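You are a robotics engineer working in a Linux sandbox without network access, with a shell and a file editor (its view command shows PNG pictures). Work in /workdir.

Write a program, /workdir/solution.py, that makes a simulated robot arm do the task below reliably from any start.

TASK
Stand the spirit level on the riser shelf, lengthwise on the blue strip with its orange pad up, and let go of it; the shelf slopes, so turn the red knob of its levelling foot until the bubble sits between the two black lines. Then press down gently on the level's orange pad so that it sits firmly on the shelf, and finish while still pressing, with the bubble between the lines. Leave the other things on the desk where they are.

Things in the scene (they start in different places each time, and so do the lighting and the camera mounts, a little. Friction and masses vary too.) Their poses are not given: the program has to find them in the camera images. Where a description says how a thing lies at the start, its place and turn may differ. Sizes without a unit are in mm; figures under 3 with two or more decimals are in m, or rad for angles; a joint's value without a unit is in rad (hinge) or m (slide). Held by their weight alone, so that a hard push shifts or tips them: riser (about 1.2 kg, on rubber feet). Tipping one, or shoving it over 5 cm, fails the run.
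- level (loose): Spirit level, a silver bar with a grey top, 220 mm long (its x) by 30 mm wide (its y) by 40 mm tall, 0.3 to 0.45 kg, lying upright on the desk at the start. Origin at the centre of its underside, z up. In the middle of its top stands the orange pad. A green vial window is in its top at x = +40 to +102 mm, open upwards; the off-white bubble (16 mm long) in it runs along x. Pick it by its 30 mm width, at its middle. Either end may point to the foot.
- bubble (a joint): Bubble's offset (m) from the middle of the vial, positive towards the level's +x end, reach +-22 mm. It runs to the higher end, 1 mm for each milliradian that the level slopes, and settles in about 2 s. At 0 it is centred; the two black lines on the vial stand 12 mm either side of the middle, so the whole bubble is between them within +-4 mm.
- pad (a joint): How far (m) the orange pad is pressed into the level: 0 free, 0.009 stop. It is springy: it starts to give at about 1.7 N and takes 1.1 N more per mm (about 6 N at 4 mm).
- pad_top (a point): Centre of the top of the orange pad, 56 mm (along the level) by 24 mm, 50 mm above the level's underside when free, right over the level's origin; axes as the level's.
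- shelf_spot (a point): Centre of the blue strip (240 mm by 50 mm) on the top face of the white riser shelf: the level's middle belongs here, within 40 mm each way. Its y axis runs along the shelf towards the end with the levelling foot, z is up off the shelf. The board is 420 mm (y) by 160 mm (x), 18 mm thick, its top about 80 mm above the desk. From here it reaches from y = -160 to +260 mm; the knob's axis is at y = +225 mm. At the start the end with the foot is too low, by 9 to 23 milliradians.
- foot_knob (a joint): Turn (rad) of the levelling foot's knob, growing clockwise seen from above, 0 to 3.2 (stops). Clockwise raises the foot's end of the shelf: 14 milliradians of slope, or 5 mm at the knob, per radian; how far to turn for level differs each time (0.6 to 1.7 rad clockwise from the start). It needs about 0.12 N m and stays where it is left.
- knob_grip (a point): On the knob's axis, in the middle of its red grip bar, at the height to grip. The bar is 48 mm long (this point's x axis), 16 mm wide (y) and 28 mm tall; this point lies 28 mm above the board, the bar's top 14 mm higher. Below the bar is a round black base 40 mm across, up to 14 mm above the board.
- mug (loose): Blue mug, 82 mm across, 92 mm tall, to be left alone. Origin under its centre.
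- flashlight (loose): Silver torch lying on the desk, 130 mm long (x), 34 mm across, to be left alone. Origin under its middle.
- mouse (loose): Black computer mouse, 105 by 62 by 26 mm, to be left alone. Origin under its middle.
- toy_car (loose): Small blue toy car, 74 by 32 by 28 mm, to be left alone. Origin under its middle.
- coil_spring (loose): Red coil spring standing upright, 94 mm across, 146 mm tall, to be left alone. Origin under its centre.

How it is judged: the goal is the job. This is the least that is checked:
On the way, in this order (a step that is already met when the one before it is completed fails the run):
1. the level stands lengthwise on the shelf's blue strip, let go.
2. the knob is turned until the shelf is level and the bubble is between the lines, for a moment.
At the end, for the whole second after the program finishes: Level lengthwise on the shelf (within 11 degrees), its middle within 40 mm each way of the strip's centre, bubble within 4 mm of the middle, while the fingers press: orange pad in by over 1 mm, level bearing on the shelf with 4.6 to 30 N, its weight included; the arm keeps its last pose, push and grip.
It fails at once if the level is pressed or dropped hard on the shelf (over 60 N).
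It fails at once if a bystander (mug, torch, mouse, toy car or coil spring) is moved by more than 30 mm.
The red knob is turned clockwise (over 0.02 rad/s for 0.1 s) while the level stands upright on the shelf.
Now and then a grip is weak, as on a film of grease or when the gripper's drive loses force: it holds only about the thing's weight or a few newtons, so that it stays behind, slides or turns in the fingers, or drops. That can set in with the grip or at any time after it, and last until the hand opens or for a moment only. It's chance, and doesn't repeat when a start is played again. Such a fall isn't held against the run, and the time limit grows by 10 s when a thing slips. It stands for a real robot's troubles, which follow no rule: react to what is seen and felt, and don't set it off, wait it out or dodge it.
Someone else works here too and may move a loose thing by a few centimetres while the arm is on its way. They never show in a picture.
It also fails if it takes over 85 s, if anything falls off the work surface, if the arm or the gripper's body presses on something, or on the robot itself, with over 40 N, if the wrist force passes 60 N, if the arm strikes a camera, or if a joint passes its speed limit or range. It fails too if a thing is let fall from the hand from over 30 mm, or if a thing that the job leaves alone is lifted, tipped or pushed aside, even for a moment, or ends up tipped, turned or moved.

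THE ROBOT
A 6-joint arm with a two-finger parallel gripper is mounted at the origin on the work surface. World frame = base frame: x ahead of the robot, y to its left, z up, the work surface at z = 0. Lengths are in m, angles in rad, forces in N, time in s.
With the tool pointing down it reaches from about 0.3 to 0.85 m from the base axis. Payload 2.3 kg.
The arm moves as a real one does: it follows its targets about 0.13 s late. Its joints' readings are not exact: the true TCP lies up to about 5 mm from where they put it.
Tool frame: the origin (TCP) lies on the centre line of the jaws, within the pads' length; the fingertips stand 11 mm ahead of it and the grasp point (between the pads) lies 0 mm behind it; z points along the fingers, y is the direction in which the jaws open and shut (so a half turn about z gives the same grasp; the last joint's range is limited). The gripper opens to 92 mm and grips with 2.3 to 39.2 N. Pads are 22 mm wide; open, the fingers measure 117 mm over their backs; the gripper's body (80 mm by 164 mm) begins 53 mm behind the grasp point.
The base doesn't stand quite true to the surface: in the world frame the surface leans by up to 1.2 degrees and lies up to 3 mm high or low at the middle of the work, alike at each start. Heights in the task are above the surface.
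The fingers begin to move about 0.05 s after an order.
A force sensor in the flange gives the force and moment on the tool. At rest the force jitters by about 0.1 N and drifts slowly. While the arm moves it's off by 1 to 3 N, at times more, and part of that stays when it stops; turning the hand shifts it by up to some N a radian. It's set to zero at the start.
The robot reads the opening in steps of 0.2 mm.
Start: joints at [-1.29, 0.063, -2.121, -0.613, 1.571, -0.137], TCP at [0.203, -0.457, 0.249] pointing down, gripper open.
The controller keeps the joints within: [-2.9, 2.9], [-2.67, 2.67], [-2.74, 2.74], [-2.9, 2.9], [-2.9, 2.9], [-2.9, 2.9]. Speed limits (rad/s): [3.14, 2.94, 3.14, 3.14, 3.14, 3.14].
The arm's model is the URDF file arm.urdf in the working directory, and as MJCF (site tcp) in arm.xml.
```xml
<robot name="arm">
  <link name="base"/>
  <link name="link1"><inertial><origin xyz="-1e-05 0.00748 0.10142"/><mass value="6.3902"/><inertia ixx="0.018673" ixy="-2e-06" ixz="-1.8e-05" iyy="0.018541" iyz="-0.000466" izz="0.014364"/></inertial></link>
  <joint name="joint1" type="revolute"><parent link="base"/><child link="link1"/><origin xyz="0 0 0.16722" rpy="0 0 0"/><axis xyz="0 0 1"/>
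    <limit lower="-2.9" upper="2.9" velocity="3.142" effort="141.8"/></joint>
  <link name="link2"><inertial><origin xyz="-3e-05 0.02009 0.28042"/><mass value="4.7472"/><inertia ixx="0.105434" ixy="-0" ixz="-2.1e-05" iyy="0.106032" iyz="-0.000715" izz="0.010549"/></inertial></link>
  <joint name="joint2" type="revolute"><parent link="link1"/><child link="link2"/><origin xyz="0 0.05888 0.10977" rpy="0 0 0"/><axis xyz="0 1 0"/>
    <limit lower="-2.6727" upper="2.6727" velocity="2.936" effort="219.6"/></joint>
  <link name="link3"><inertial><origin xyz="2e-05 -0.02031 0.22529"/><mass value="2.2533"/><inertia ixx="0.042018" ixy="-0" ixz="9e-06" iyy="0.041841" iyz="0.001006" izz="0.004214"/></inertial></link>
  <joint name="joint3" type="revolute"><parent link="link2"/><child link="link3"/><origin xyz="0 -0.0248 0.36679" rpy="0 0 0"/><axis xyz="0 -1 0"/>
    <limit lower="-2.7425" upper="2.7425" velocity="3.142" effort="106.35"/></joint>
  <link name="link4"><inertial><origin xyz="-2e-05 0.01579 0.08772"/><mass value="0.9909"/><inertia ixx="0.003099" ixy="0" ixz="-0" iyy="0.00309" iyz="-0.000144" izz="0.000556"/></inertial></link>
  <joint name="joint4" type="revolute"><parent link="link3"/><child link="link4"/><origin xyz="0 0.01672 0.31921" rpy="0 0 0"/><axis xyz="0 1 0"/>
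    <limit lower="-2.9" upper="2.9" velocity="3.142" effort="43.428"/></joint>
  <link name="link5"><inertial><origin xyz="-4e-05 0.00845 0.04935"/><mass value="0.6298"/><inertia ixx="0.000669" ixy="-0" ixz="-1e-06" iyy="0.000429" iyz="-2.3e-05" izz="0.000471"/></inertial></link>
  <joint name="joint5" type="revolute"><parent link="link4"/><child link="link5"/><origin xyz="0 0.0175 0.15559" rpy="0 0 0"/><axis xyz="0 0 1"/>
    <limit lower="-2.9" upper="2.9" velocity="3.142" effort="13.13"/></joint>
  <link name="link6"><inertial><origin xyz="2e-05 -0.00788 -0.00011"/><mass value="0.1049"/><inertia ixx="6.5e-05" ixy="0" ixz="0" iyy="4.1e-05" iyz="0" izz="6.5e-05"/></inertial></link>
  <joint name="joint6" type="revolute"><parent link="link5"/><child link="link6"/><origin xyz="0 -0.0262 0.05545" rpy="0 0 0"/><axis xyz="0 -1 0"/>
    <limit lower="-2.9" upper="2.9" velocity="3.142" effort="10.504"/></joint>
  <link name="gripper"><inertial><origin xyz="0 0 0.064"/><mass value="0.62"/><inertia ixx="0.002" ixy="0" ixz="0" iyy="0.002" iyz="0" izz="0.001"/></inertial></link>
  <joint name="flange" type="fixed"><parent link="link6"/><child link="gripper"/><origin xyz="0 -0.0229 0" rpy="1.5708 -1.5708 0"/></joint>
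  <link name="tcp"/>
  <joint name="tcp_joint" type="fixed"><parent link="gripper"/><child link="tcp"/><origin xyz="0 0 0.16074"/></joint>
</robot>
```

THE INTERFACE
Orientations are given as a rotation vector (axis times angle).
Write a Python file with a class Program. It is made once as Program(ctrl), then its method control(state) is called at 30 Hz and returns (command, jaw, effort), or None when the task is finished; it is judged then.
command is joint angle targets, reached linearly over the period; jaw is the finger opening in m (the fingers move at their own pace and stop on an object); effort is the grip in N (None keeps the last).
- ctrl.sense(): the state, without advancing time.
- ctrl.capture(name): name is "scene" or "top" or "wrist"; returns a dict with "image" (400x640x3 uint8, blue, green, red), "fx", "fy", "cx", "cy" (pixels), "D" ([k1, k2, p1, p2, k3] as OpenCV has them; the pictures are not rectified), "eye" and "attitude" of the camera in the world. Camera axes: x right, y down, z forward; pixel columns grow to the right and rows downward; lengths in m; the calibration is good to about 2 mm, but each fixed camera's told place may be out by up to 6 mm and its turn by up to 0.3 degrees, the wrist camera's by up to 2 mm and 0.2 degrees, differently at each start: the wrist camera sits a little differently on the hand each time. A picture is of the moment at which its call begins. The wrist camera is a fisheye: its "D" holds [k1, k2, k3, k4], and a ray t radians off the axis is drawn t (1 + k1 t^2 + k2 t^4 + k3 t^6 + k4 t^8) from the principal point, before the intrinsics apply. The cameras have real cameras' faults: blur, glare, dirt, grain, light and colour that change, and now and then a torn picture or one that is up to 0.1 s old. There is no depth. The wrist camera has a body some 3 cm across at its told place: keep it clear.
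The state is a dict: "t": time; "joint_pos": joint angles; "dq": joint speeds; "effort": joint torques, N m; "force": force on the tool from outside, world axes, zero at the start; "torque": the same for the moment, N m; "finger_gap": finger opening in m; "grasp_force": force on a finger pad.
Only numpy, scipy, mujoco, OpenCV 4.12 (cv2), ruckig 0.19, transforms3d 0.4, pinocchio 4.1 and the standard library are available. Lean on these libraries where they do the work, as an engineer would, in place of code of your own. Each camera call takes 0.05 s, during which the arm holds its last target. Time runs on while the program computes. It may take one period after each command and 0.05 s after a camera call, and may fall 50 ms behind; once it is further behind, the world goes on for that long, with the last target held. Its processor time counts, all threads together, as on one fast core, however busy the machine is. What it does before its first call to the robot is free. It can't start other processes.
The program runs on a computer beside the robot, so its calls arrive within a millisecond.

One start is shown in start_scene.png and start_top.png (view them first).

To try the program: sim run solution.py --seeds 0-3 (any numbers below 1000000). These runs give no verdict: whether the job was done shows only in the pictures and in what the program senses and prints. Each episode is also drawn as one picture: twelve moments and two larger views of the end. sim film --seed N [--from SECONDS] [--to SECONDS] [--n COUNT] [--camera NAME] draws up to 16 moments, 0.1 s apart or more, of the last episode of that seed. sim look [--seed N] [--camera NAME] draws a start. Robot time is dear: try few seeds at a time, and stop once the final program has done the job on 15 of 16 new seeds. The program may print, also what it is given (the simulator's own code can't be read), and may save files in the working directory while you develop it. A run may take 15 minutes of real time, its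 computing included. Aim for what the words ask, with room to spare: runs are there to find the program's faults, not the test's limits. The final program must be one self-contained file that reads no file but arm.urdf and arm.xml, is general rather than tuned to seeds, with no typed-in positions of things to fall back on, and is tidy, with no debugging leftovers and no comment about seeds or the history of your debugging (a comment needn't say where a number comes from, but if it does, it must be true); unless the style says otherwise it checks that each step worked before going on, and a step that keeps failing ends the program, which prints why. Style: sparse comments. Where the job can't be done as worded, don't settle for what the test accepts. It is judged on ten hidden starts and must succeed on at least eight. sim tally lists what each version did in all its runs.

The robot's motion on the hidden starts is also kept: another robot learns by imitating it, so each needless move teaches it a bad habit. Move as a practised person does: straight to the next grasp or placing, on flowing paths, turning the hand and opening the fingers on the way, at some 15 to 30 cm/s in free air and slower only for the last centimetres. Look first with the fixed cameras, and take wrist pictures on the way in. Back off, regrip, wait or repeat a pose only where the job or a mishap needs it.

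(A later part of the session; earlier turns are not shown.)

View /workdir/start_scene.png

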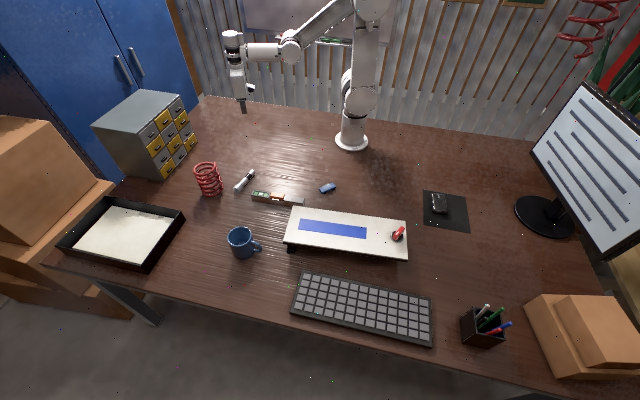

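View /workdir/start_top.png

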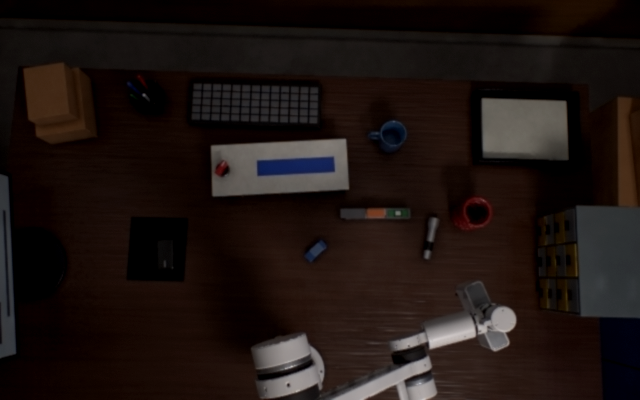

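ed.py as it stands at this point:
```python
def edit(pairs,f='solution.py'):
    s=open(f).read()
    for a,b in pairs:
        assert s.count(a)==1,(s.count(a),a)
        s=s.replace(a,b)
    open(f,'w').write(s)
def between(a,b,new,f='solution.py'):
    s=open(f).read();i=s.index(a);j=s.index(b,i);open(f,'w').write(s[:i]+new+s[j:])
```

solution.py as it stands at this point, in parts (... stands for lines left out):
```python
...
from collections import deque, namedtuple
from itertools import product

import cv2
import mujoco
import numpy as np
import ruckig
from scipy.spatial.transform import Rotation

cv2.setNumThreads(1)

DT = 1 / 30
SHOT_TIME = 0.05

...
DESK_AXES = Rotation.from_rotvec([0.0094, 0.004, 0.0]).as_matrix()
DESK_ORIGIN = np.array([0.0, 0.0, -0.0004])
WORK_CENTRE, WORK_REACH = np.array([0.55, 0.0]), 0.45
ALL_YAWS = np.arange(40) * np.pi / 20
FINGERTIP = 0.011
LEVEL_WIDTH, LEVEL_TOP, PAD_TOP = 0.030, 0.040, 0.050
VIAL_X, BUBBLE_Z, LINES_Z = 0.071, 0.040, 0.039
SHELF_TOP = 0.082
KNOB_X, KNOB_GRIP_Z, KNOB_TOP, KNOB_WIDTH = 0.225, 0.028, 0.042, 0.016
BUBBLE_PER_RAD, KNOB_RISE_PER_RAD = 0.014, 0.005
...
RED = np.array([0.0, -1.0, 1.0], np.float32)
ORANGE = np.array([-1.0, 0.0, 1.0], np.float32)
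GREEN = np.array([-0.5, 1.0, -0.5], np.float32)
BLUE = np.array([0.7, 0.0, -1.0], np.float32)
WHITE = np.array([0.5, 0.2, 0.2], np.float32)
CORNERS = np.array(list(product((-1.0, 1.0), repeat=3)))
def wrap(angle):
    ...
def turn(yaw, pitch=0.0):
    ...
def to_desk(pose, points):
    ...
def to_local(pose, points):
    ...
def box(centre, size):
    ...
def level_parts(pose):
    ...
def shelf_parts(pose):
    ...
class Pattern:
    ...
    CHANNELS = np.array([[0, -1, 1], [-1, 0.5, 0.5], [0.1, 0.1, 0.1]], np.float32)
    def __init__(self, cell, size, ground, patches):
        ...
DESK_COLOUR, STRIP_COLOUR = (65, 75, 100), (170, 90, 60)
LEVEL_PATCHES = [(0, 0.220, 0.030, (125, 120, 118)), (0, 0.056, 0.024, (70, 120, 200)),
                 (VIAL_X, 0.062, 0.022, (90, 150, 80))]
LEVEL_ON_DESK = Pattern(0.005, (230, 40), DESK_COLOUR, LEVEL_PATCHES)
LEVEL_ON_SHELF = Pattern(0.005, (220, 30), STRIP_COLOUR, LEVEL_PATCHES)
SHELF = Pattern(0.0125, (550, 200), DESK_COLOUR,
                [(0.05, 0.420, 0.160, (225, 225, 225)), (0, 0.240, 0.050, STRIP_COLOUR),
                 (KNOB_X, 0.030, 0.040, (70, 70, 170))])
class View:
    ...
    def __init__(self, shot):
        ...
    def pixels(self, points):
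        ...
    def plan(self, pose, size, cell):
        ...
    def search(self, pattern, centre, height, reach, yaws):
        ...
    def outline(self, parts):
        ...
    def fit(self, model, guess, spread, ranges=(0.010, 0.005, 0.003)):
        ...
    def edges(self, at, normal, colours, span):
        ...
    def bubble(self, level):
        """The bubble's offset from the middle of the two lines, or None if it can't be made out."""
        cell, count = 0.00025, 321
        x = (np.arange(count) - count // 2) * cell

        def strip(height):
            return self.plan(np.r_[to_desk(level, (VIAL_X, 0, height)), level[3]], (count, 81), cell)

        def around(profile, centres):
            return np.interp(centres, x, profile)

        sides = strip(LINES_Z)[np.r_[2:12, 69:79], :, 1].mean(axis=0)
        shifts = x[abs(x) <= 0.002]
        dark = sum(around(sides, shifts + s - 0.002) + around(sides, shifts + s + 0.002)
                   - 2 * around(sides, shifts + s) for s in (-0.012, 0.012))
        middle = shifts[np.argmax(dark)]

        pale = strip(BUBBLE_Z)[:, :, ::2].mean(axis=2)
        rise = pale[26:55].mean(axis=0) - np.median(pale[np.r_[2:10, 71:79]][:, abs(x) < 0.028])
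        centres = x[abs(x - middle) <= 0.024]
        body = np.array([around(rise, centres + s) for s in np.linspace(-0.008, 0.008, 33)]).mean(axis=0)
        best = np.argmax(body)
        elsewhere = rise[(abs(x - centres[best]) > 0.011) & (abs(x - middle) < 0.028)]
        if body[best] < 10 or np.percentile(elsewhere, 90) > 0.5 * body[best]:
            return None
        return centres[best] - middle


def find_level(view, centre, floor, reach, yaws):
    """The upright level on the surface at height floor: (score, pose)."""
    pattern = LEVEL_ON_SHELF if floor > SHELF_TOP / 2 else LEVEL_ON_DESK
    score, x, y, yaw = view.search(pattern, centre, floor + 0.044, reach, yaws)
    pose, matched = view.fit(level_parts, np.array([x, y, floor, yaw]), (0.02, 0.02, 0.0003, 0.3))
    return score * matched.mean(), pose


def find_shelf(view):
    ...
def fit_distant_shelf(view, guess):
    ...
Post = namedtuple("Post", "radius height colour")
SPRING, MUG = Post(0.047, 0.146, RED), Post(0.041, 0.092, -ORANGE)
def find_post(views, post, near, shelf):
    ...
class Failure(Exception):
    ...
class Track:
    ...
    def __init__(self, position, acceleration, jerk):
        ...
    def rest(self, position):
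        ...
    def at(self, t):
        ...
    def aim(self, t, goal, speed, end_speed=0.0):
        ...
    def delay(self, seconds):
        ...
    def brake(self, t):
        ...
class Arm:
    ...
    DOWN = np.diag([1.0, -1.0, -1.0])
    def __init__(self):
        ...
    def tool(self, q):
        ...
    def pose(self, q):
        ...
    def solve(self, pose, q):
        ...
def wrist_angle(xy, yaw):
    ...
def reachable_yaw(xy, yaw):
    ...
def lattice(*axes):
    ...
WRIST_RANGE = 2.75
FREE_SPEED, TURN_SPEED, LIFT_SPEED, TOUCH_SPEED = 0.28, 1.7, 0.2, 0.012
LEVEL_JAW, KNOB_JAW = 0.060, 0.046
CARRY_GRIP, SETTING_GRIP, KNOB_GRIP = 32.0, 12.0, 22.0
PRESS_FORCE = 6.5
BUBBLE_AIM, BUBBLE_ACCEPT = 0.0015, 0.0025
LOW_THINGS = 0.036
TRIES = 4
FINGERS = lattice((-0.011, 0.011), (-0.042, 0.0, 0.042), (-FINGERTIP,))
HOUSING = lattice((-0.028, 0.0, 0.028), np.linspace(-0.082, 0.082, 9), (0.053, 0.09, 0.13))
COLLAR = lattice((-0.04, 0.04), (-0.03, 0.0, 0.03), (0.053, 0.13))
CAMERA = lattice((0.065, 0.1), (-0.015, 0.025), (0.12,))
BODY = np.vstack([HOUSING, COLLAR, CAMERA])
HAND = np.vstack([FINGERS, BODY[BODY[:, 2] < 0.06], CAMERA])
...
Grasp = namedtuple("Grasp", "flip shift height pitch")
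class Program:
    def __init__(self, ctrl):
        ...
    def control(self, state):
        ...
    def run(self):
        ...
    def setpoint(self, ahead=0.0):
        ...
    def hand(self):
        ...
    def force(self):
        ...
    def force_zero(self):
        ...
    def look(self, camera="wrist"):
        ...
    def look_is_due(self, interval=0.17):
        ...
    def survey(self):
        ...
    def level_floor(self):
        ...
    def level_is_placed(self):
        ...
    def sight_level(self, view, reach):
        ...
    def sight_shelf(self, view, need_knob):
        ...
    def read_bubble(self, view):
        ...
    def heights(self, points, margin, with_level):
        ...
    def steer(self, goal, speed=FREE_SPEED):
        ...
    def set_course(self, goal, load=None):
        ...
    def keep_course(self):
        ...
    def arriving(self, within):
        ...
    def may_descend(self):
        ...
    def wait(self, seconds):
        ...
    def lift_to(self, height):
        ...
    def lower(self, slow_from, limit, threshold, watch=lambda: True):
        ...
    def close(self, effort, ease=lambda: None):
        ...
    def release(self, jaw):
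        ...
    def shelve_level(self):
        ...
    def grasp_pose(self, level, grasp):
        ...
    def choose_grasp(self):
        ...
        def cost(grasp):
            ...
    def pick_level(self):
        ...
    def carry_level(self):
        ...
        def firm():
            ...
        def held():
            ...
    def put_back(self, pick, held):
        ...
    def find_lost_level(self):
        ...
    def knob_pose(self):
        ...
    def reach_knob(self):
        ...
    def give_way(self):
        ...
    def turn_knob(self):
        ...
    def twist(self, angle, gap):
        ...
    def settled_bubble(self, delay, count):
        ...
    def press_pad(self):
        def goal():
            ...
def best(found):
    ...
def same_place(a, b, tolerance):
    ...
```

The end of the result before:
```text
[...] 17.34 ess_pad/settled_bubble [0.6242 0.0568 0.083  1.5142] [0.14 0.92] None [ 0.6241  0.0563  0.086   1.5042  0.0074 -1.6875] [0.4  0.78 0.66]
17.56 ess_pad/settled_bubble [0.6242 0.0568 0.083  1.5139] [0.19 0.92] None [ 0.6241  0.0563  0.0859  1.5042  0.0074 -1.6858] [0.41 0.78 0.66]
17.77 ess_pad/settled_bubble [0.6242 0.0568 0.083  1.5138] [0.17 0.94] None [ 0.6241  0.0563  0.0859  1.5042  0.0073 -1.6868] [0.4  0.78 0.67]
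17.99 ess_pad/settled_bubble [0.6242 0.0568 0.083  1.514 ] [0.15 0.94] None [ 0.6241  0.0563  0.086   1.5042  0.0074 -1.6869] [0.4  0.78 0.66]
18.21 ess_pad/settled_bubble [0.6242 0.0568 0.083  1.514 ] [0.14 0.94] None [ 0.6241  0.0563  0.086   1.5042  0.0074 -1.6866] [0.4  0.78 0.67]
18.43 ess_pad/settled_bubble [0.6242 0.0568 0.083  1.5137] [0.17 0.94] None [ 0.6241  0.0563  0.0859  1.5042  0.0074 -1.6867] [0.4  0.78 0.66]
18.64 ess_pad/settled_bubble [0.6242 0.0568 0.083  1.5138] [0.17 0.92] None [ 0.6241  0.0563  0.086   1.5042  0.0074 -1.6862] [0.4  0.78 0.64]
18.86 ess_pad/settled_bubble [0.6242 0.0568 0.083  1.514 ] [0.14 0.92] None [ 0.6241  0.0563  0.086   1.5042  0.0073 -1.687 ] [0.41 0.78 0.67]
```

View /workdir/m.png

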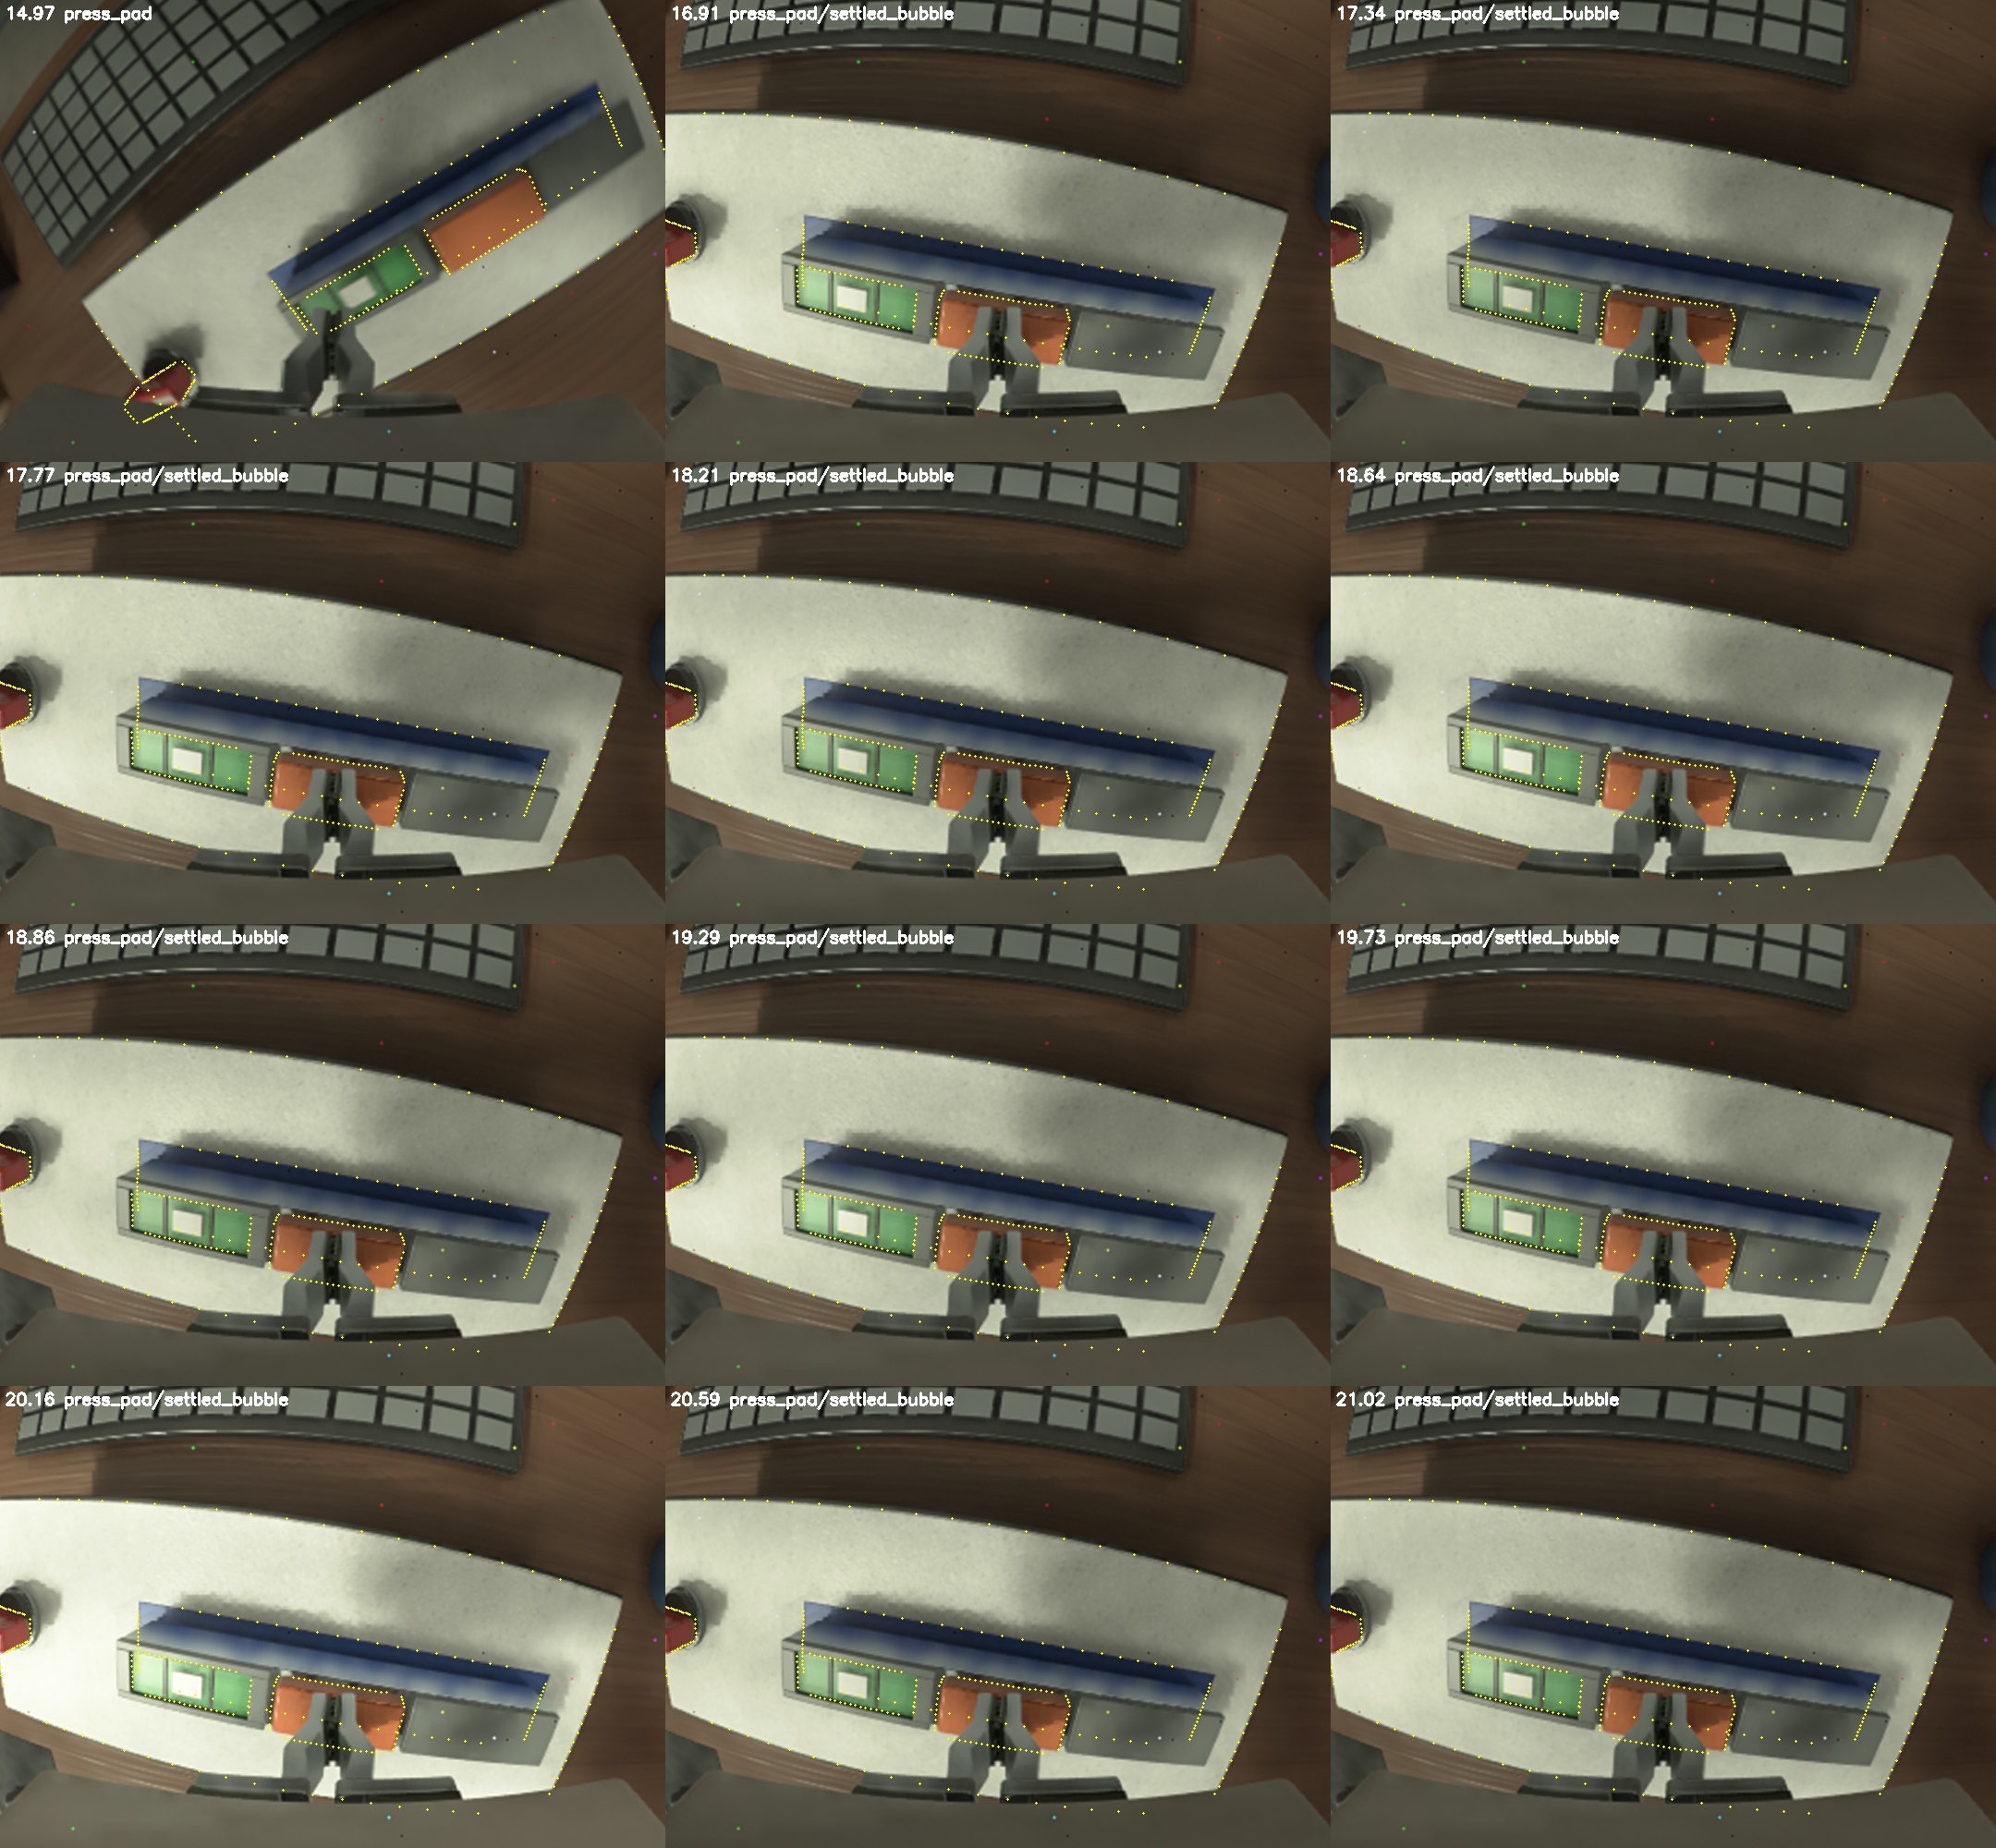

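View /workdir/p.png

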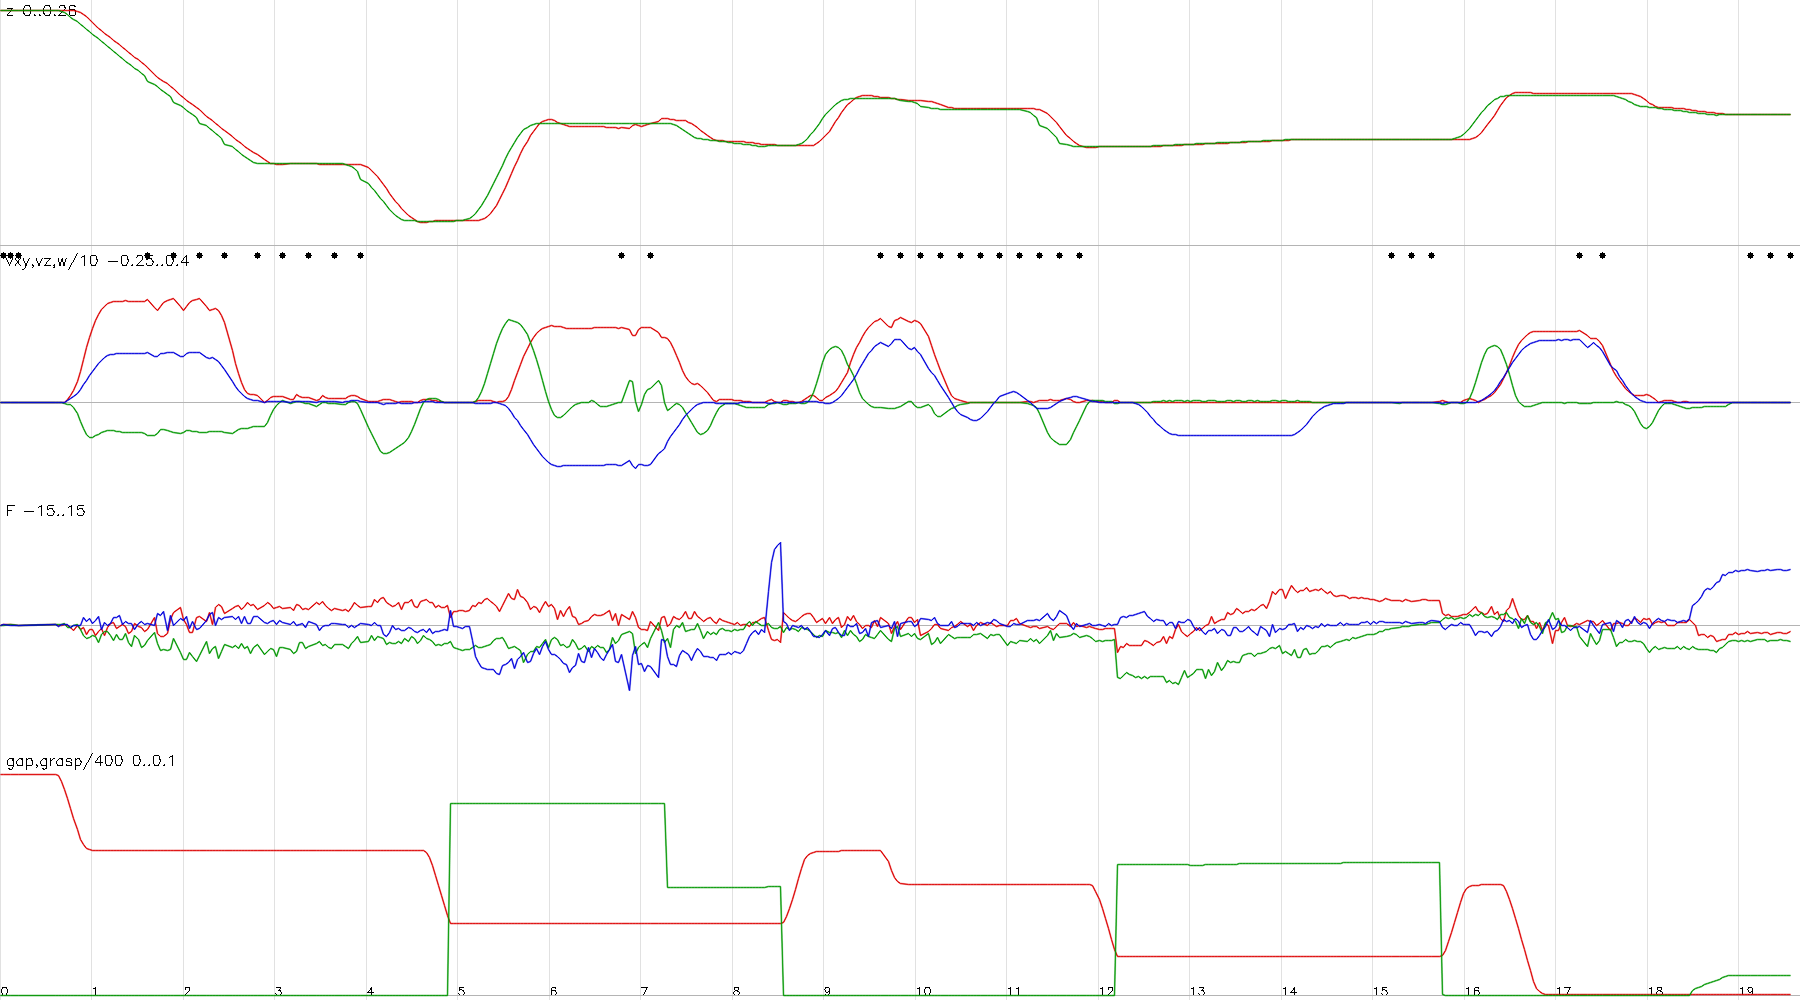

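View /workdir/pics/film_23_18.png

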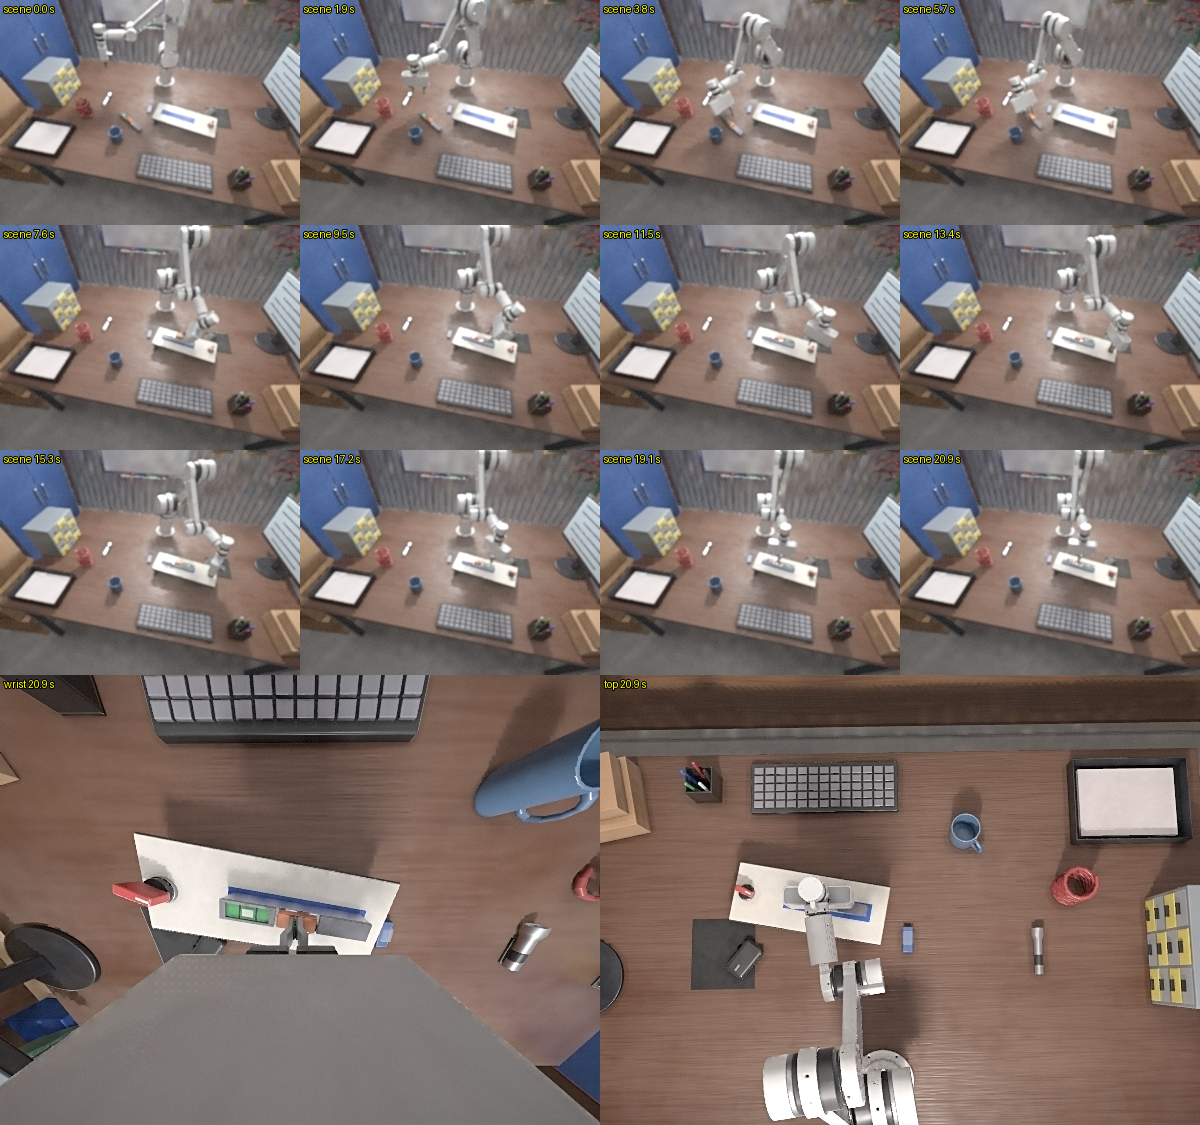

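```bash
cd /workdir; python - <<'E'
from ed import *
between("        pale = strip(BUBBLE_Z)","def find_level","""        # Against the green beside it, so that a sheen along the vial cancels out.
        pale = strip(BUBBLE_Z)[:, :, ::2].mean(axis=2)
        beside = np.minimum(pale[3:11].mean(axis=0), pale[70:78].mean(axis=0))
        beside = median_filter(beside, 41, mode="nearest")
        inside = abs(x - middle) < 0.028
        rise = pale[26:55].mean(axis=0) - np.polyval(np.polyfit(x[inside], beside[inside], 2), x)
        centres = x[abs(x - middle) <= 0.024]
        body = np.array([around(rise, centres + s) for s in np.linspace(-0.008, 0.008, 33)]).mean(axis=0)
        peak = np.argmax(body)
        elsewhere = rise[inside & (abs(x - centres[peak]) > 0.011)]
        if body[peak] - np.median(elsewhere) < 10 or np.percentile(elsewhere, 80) > 0.55 * body[peak]:
            return None
        return centres[peak] - middle


""")
edit([("from scipy.spatial","from scipy.ndimage import median_filter\nfrom scipy.spatial")])
E
cat > t5.py <<'E'
import pickle,glob,solution
from solution import *
np.set_printoptions(precision=2,suppress=True,linewidth=220)
runs=[]
for f in sorted(glob.glob('d/r_*')):
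    pics,log=pickle.load(open(f,'rb'))
    tw=[l[0]['t'] for l in log if 'twist' in l[1]]
    if not tw: continue
    g=[[],[],[]]
    for t,n,w,c,L,S in pics:
        if n!='wrist' or not(tw[0]-2.4<t<tw[0] or t>tw[-1]):continue
        v=View(c);p,m=v.fit(level_parts,L,(.02,.02,.002,.1),(.014,.006,.003))
        if m[1]>.45:g[0 if t<tw[0] else 1 if 'turn_knob' in w else 2].append((v,p))
    H=np.array([l[2] for l in log if 'twist' in l[1]]);runs.append((f,g,(H[0,3]-H[-1,3])*14))
for bz,lz in ((.04,.039),(.04,.038),(.04,.037),(.039,.037),(.038,.037),(.041,.039)):
    solution.BUBBLE_Z,solution.LINES_Z=bz,lz;e=[]
    for f,g,d in runs:
        r=[np.array([v.bubble(p) for v,p in k][:7],float)*1000 for k in g]
        e.append([np.nanstd(r[0]),np.nanmean(r[0])+d-np.nanmean(r[2]),np.nanmean(r[1])-np.nanmean(r[2]),sum(np.isnan(k).sum() for k in r)])
        if (bz,lz)==(.04,.038):print(f[-10:],*r,round(d,1))
    print(bz,lz,np.nanmean(e,0),np.nanstd(e,0))
E
python t5.py
cat > t6.py <<'E'
import pickle,glob,solution
from solution import *
np.set_printoptions(precision=2,suppress=True,linewidth=220)
D=[]
for f in sorted(glob.glob('d/r_*')):
    pics,log=pickle.load(open(f,'rb'))
    tw=[l for l in log if 'twist' in l[1]]
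    if not tw: continue
    S=[p[5] for p in pics if p[0]<tw[0][0]['t']][-1]
    D.append((S,[View(p[3]) for p in pics if 'knob' in p[2] and p[0]<tw[0][0]['t']],[p[5][5] for p in pics if p[5] is not None][0]))
def mk(L,W,free,lo=.014):
    def parts(p):
        k=np.r_[to_desk(p,(KNOB_X+(p[6] if free else 0),p[7] if free else 0,(lo+.042)/2)),p[5]]
        return shelf_parts(p)[:2]+[(to_desk(k,box((0,0,0),(L,W,.042-lo))),RED)]
    return parts
for L,W,free in ((.048,.016,0),(.046,.015,0),(.048,.016,1),(.046,.015,1),(.045,.0145,1)):
    E=[];M=[];O=[]
    for S,vs,k0 in D:
        r=[v.fit(mk(L,W,free),np.r_[S,0,0],(0.02, 0.02, 0.005, 0.1, 0.008, 0.5,.003,.003), (0.014, 0.006, 0.003)) for v in vs]
        a=np.array([p[5]-p[3] if m[2]>.35 else np.nan for p,m in r]);E+=list(a-np.nanmedian(a[-4:]));M+=[m[2] for p,m in r];O.append(r[-2][0][6:]*1000)
        if (L,free) in((.048,0),(.046,1)):print(a-np.nanmedian(a[-4:]),round(k0-S[5],2),O[-1])
    print(L,W,free,np.nanpercentile(np.abs(E),[50,75,90]).round(3)*10,np.mean(M),np.mean(O,0))
E
python t6.py
```

```text
0.04 0.039 [ 0.3  -0.7  -0.38  0.08] [0.12 0.28 0.5  0.27]
59.413.pkl [-19.   -19.   -19.   -19.   -19.25 -19.   -19.75] [1.5  1.75 1.75] [1.   1.   0.75 0.5  0.5 ] 20.1
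72.863.pkl [-15.25 -15.25 -15.5  -15.75 -15.5  -15.25 -15.5 ] [1.5 1.5 1.5] [ 1.5   0.75  0.   -0.25 -0.25] 15.7
72.956.pkl [-15.   -15.   -15.   -15.25 -15.   -15.   -15.25] [0.   0.25 0.25] [ 0.    0.     nan -0.25  0.  ] 15.4
73.052.pkl [-13.   -13.   -13.   -12.75 -12.75 -12.5  -12.5 ] [0.25 0.75 0.75] [1.   0.75 0.75 0.5  0.5 ] 13.2
82.045.pkl [-18.   -18.25 -18.25 -18.25 -18.25 -18.25 -18.5 ] [0.5 0.5 0.5] [1.   1.   0.75 0.5  0.5 ] 18.9
11.393.pkl [-15.25 -15.5  -15.75 -15.75 -15.75 -15.75 -15.75] [0.5  0.75 0.25] [ 0.5   0.25  0.    0.   -0.5 ] 16.2
19.701.pkl [-20.75 -21.   -21.   -21.25 -21.   -20.75 -20.75] [1.   1.25 1.25] [ 0.5   0.5   0.25 -0.5  -0.5 ] 21.5
19.874.pkl [-19.5  -19.25 -19.5  -19.25 -19.25 -19.25 -19.5 ] [0.5 1.  1. ] [0.75 0.75 1.25 1.25 1.   1.   1.  ] 20.1
20.040.pkl [-14.   -14.5  -14.5  -14.5  -14.25 -14.25 -14.  ] [0.25 0.25 0.5  0.25 0.   0.   0.  ] [ 0.    0.25  0.    0.   -0.25] 14.4
63.004.pkl [-17.   -17.25 -17.5  -17.75 -17.25 -17.25 -17.25] [1.   1.25 1.  ] [0.25 0.5  0.5  0.25 0.5 ] 17.7
66.503.pkl [-18.   -18.   -18.25 -18.5  -18.25 -18.25 -18.25] [0.75 1.   1.  ] [0.5  0.75 0.5  0.25 0.25] 18.7
68.616.pkl [-13.75 -14.   -14.25 -14.5  -14.5  -14.5  -14.5 ] [0.75 1.   1.  ] [1.   0.5  0.25 0.5  0.25] 15.0
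80.056.pkl [-20.25 -20.5  -20.25 -20.25 -20.25 -20.5  -20.5 ] [0.25 0.25 0.  ] [-1.25 -1.25 -1.5  -1.5  -1.75] 19.3
0.04 0.038 [0.18 0.13 0.51 0.08] [0.05 0.27 0.54 0.27]
0.04 0.037 [0.18 1.02 1.43 0.08] [0.07 0.34 0.51 0.27]
0.039 0.037 [0.2  0.02 0.49 0.  ] [0.06 0.3  0.53 0.  ]
0.038 0.037 [ 0.33 -0.98 -0.43  0.  ] [0.13 0.33 0.47 0.  ]
0.041 0.039 [0.17 0.3  0.53 0.46] [0.05 0.29 0.51 1.34]
[  nan -0.12   nan -0.09 -0.08 -0.06 -0.05 -0.05  0.01 -0.04  0.01  0.   -0.  ] -0.28 [0. 0.]
[  nan   nan -0.11 -0.06 -0.   -0.03 -0.05 -0.01 -0.    0.    0.  ] 0.06 [0. 0.]
[-0.01 -0.01 -0.   -0.02 -0.01  0.   -0.    0.03] 0.05 [0. 0.]
[  nan   nan -0.11  0.01  0.01  0.02 -0.03  0.     nan  0.  ] 0.07 [0. 0.]
[-0.06 -0.07 -0.05  0.01  0.   -0.   -0.01] 0.05 [0. 0.]
[  nan   nan -0.1  -0.05  0.   -0.04 -0.05  0.   -0.   -0.    0.  ] 0.06 [0. 0.]
[  nan   nan -0.09  0.02  0.02  0.01 -0.04  0.    0.01 -0.02   nan] 0.09 [0. 0.]
[-0.11 -0.09  0.03 -0.06 -0.06 -0.05 -0.03  0.02 -0.02  0.02] -0.04 [0. 0.]
[  nan   nan -0.12 -0.01  0.   -0.05 -0.05  0.   -0.    0.  ] 0.04 [0. 0.]
[  nan -1.08 -0.11 -0.07  0.   -0.04 -0.05 -0.    0.    0.  ] 0.06 [0. 0.]
[  nan   nan -0.08 -0.05 -0.03 -0.02 -0.02  0.02 -0.02  0.02] -0.03 [0. 0.]
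[  nan   nan   nan -0.04 -0.02 -0.01  0.02  0.01 -0.01] -0.06 [0. 0.]
[-0.04 -0.02 -0.03 -0.01 -0.    0.    0.03] -0.0 [0. 0.]
0.048 0.016 0 [0.2  0.48 0.83] 0.49906080924571744 [0. 0.]
0.046 0.015 0 [0.05 0.13 0.27] 0.6833099753184211 [0. 0.]
0.048 0.016 1 [0.12 0.26 0.51] 0.559455108292644 [0.9  0.33]
[  nan -0.03 -0.   -0.03 -0.03 -0.02 -0.01 -0.01 -0.   -0.    0.   -0.    0.  ] -0.28 [ 0.69 -0.03]
[  nan   nan -0.03  0.   -0.    0.02  0.02 -0.   -0.    0.    0.01] 0.06 [ 0.46 -0.16]
[-0.   -0.   -0.01 -0.01  0.    0.01 -0.   -0.01] 0.05 [ 0.24 -0.48]
[  nan   nan -0.06 -0.01  0.   -0.   -0.   -0.    0.    0.  ] 0.07 [ 0.61 -0.28]
[-0.01 -0.02 -0.    0.01 -0.   -0.    0.  ] 0.05 [0.8  0.27]
[  nan   nan -0.03 -0.   -0.    0.    0.   -0.    0.   -0.    0.  ] 0.06 [0.54 0.03]
[  nan   nan -0.03  0.    0.   -0.   -0.01 -0.   -0.    0.01  0.  ] 0.09 [ 0.56 -0.03]
[-0.05 -0.06 -0.03 -0.04 -0.03 -0.01 -0.   -0.    0.    0.  ] -0.04 [ 0.9 -0.3]
[  nan   nan -0.03 -0.    0.01  0.   -0.    0.   -0.    0.  ] 0.04 [0.51 0.1 ]
[  nan   nan -0.02 -0.01  0.    0.01  0.01 -0.    0.   -0.  ] 0.06 [ 0.63 -0.06]
[  nan   nan -0.02 -0.    0.01  0.01  0.   -0.   -0.    0.  ] -0.03 [ 0.6 -0.2]
[  nan   nan   nan -0.02 -0.   -0.   -0.01  0.    0.  ] -0.06 [0.93 0.3 ]
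[-0.03 -0.02 -0.03 -0.    0.   -0.01  0.01] -0.0 [1.08 0.27]
0.046 0.015 1 [0.04 0.11 0.29] 0.7097478287083443 [ 0.66 -0.05]
0.045 0.0145 1 [0.05 0.11 0.2 ] 0.7144097518113267 [ 0.65 -0.06]
```

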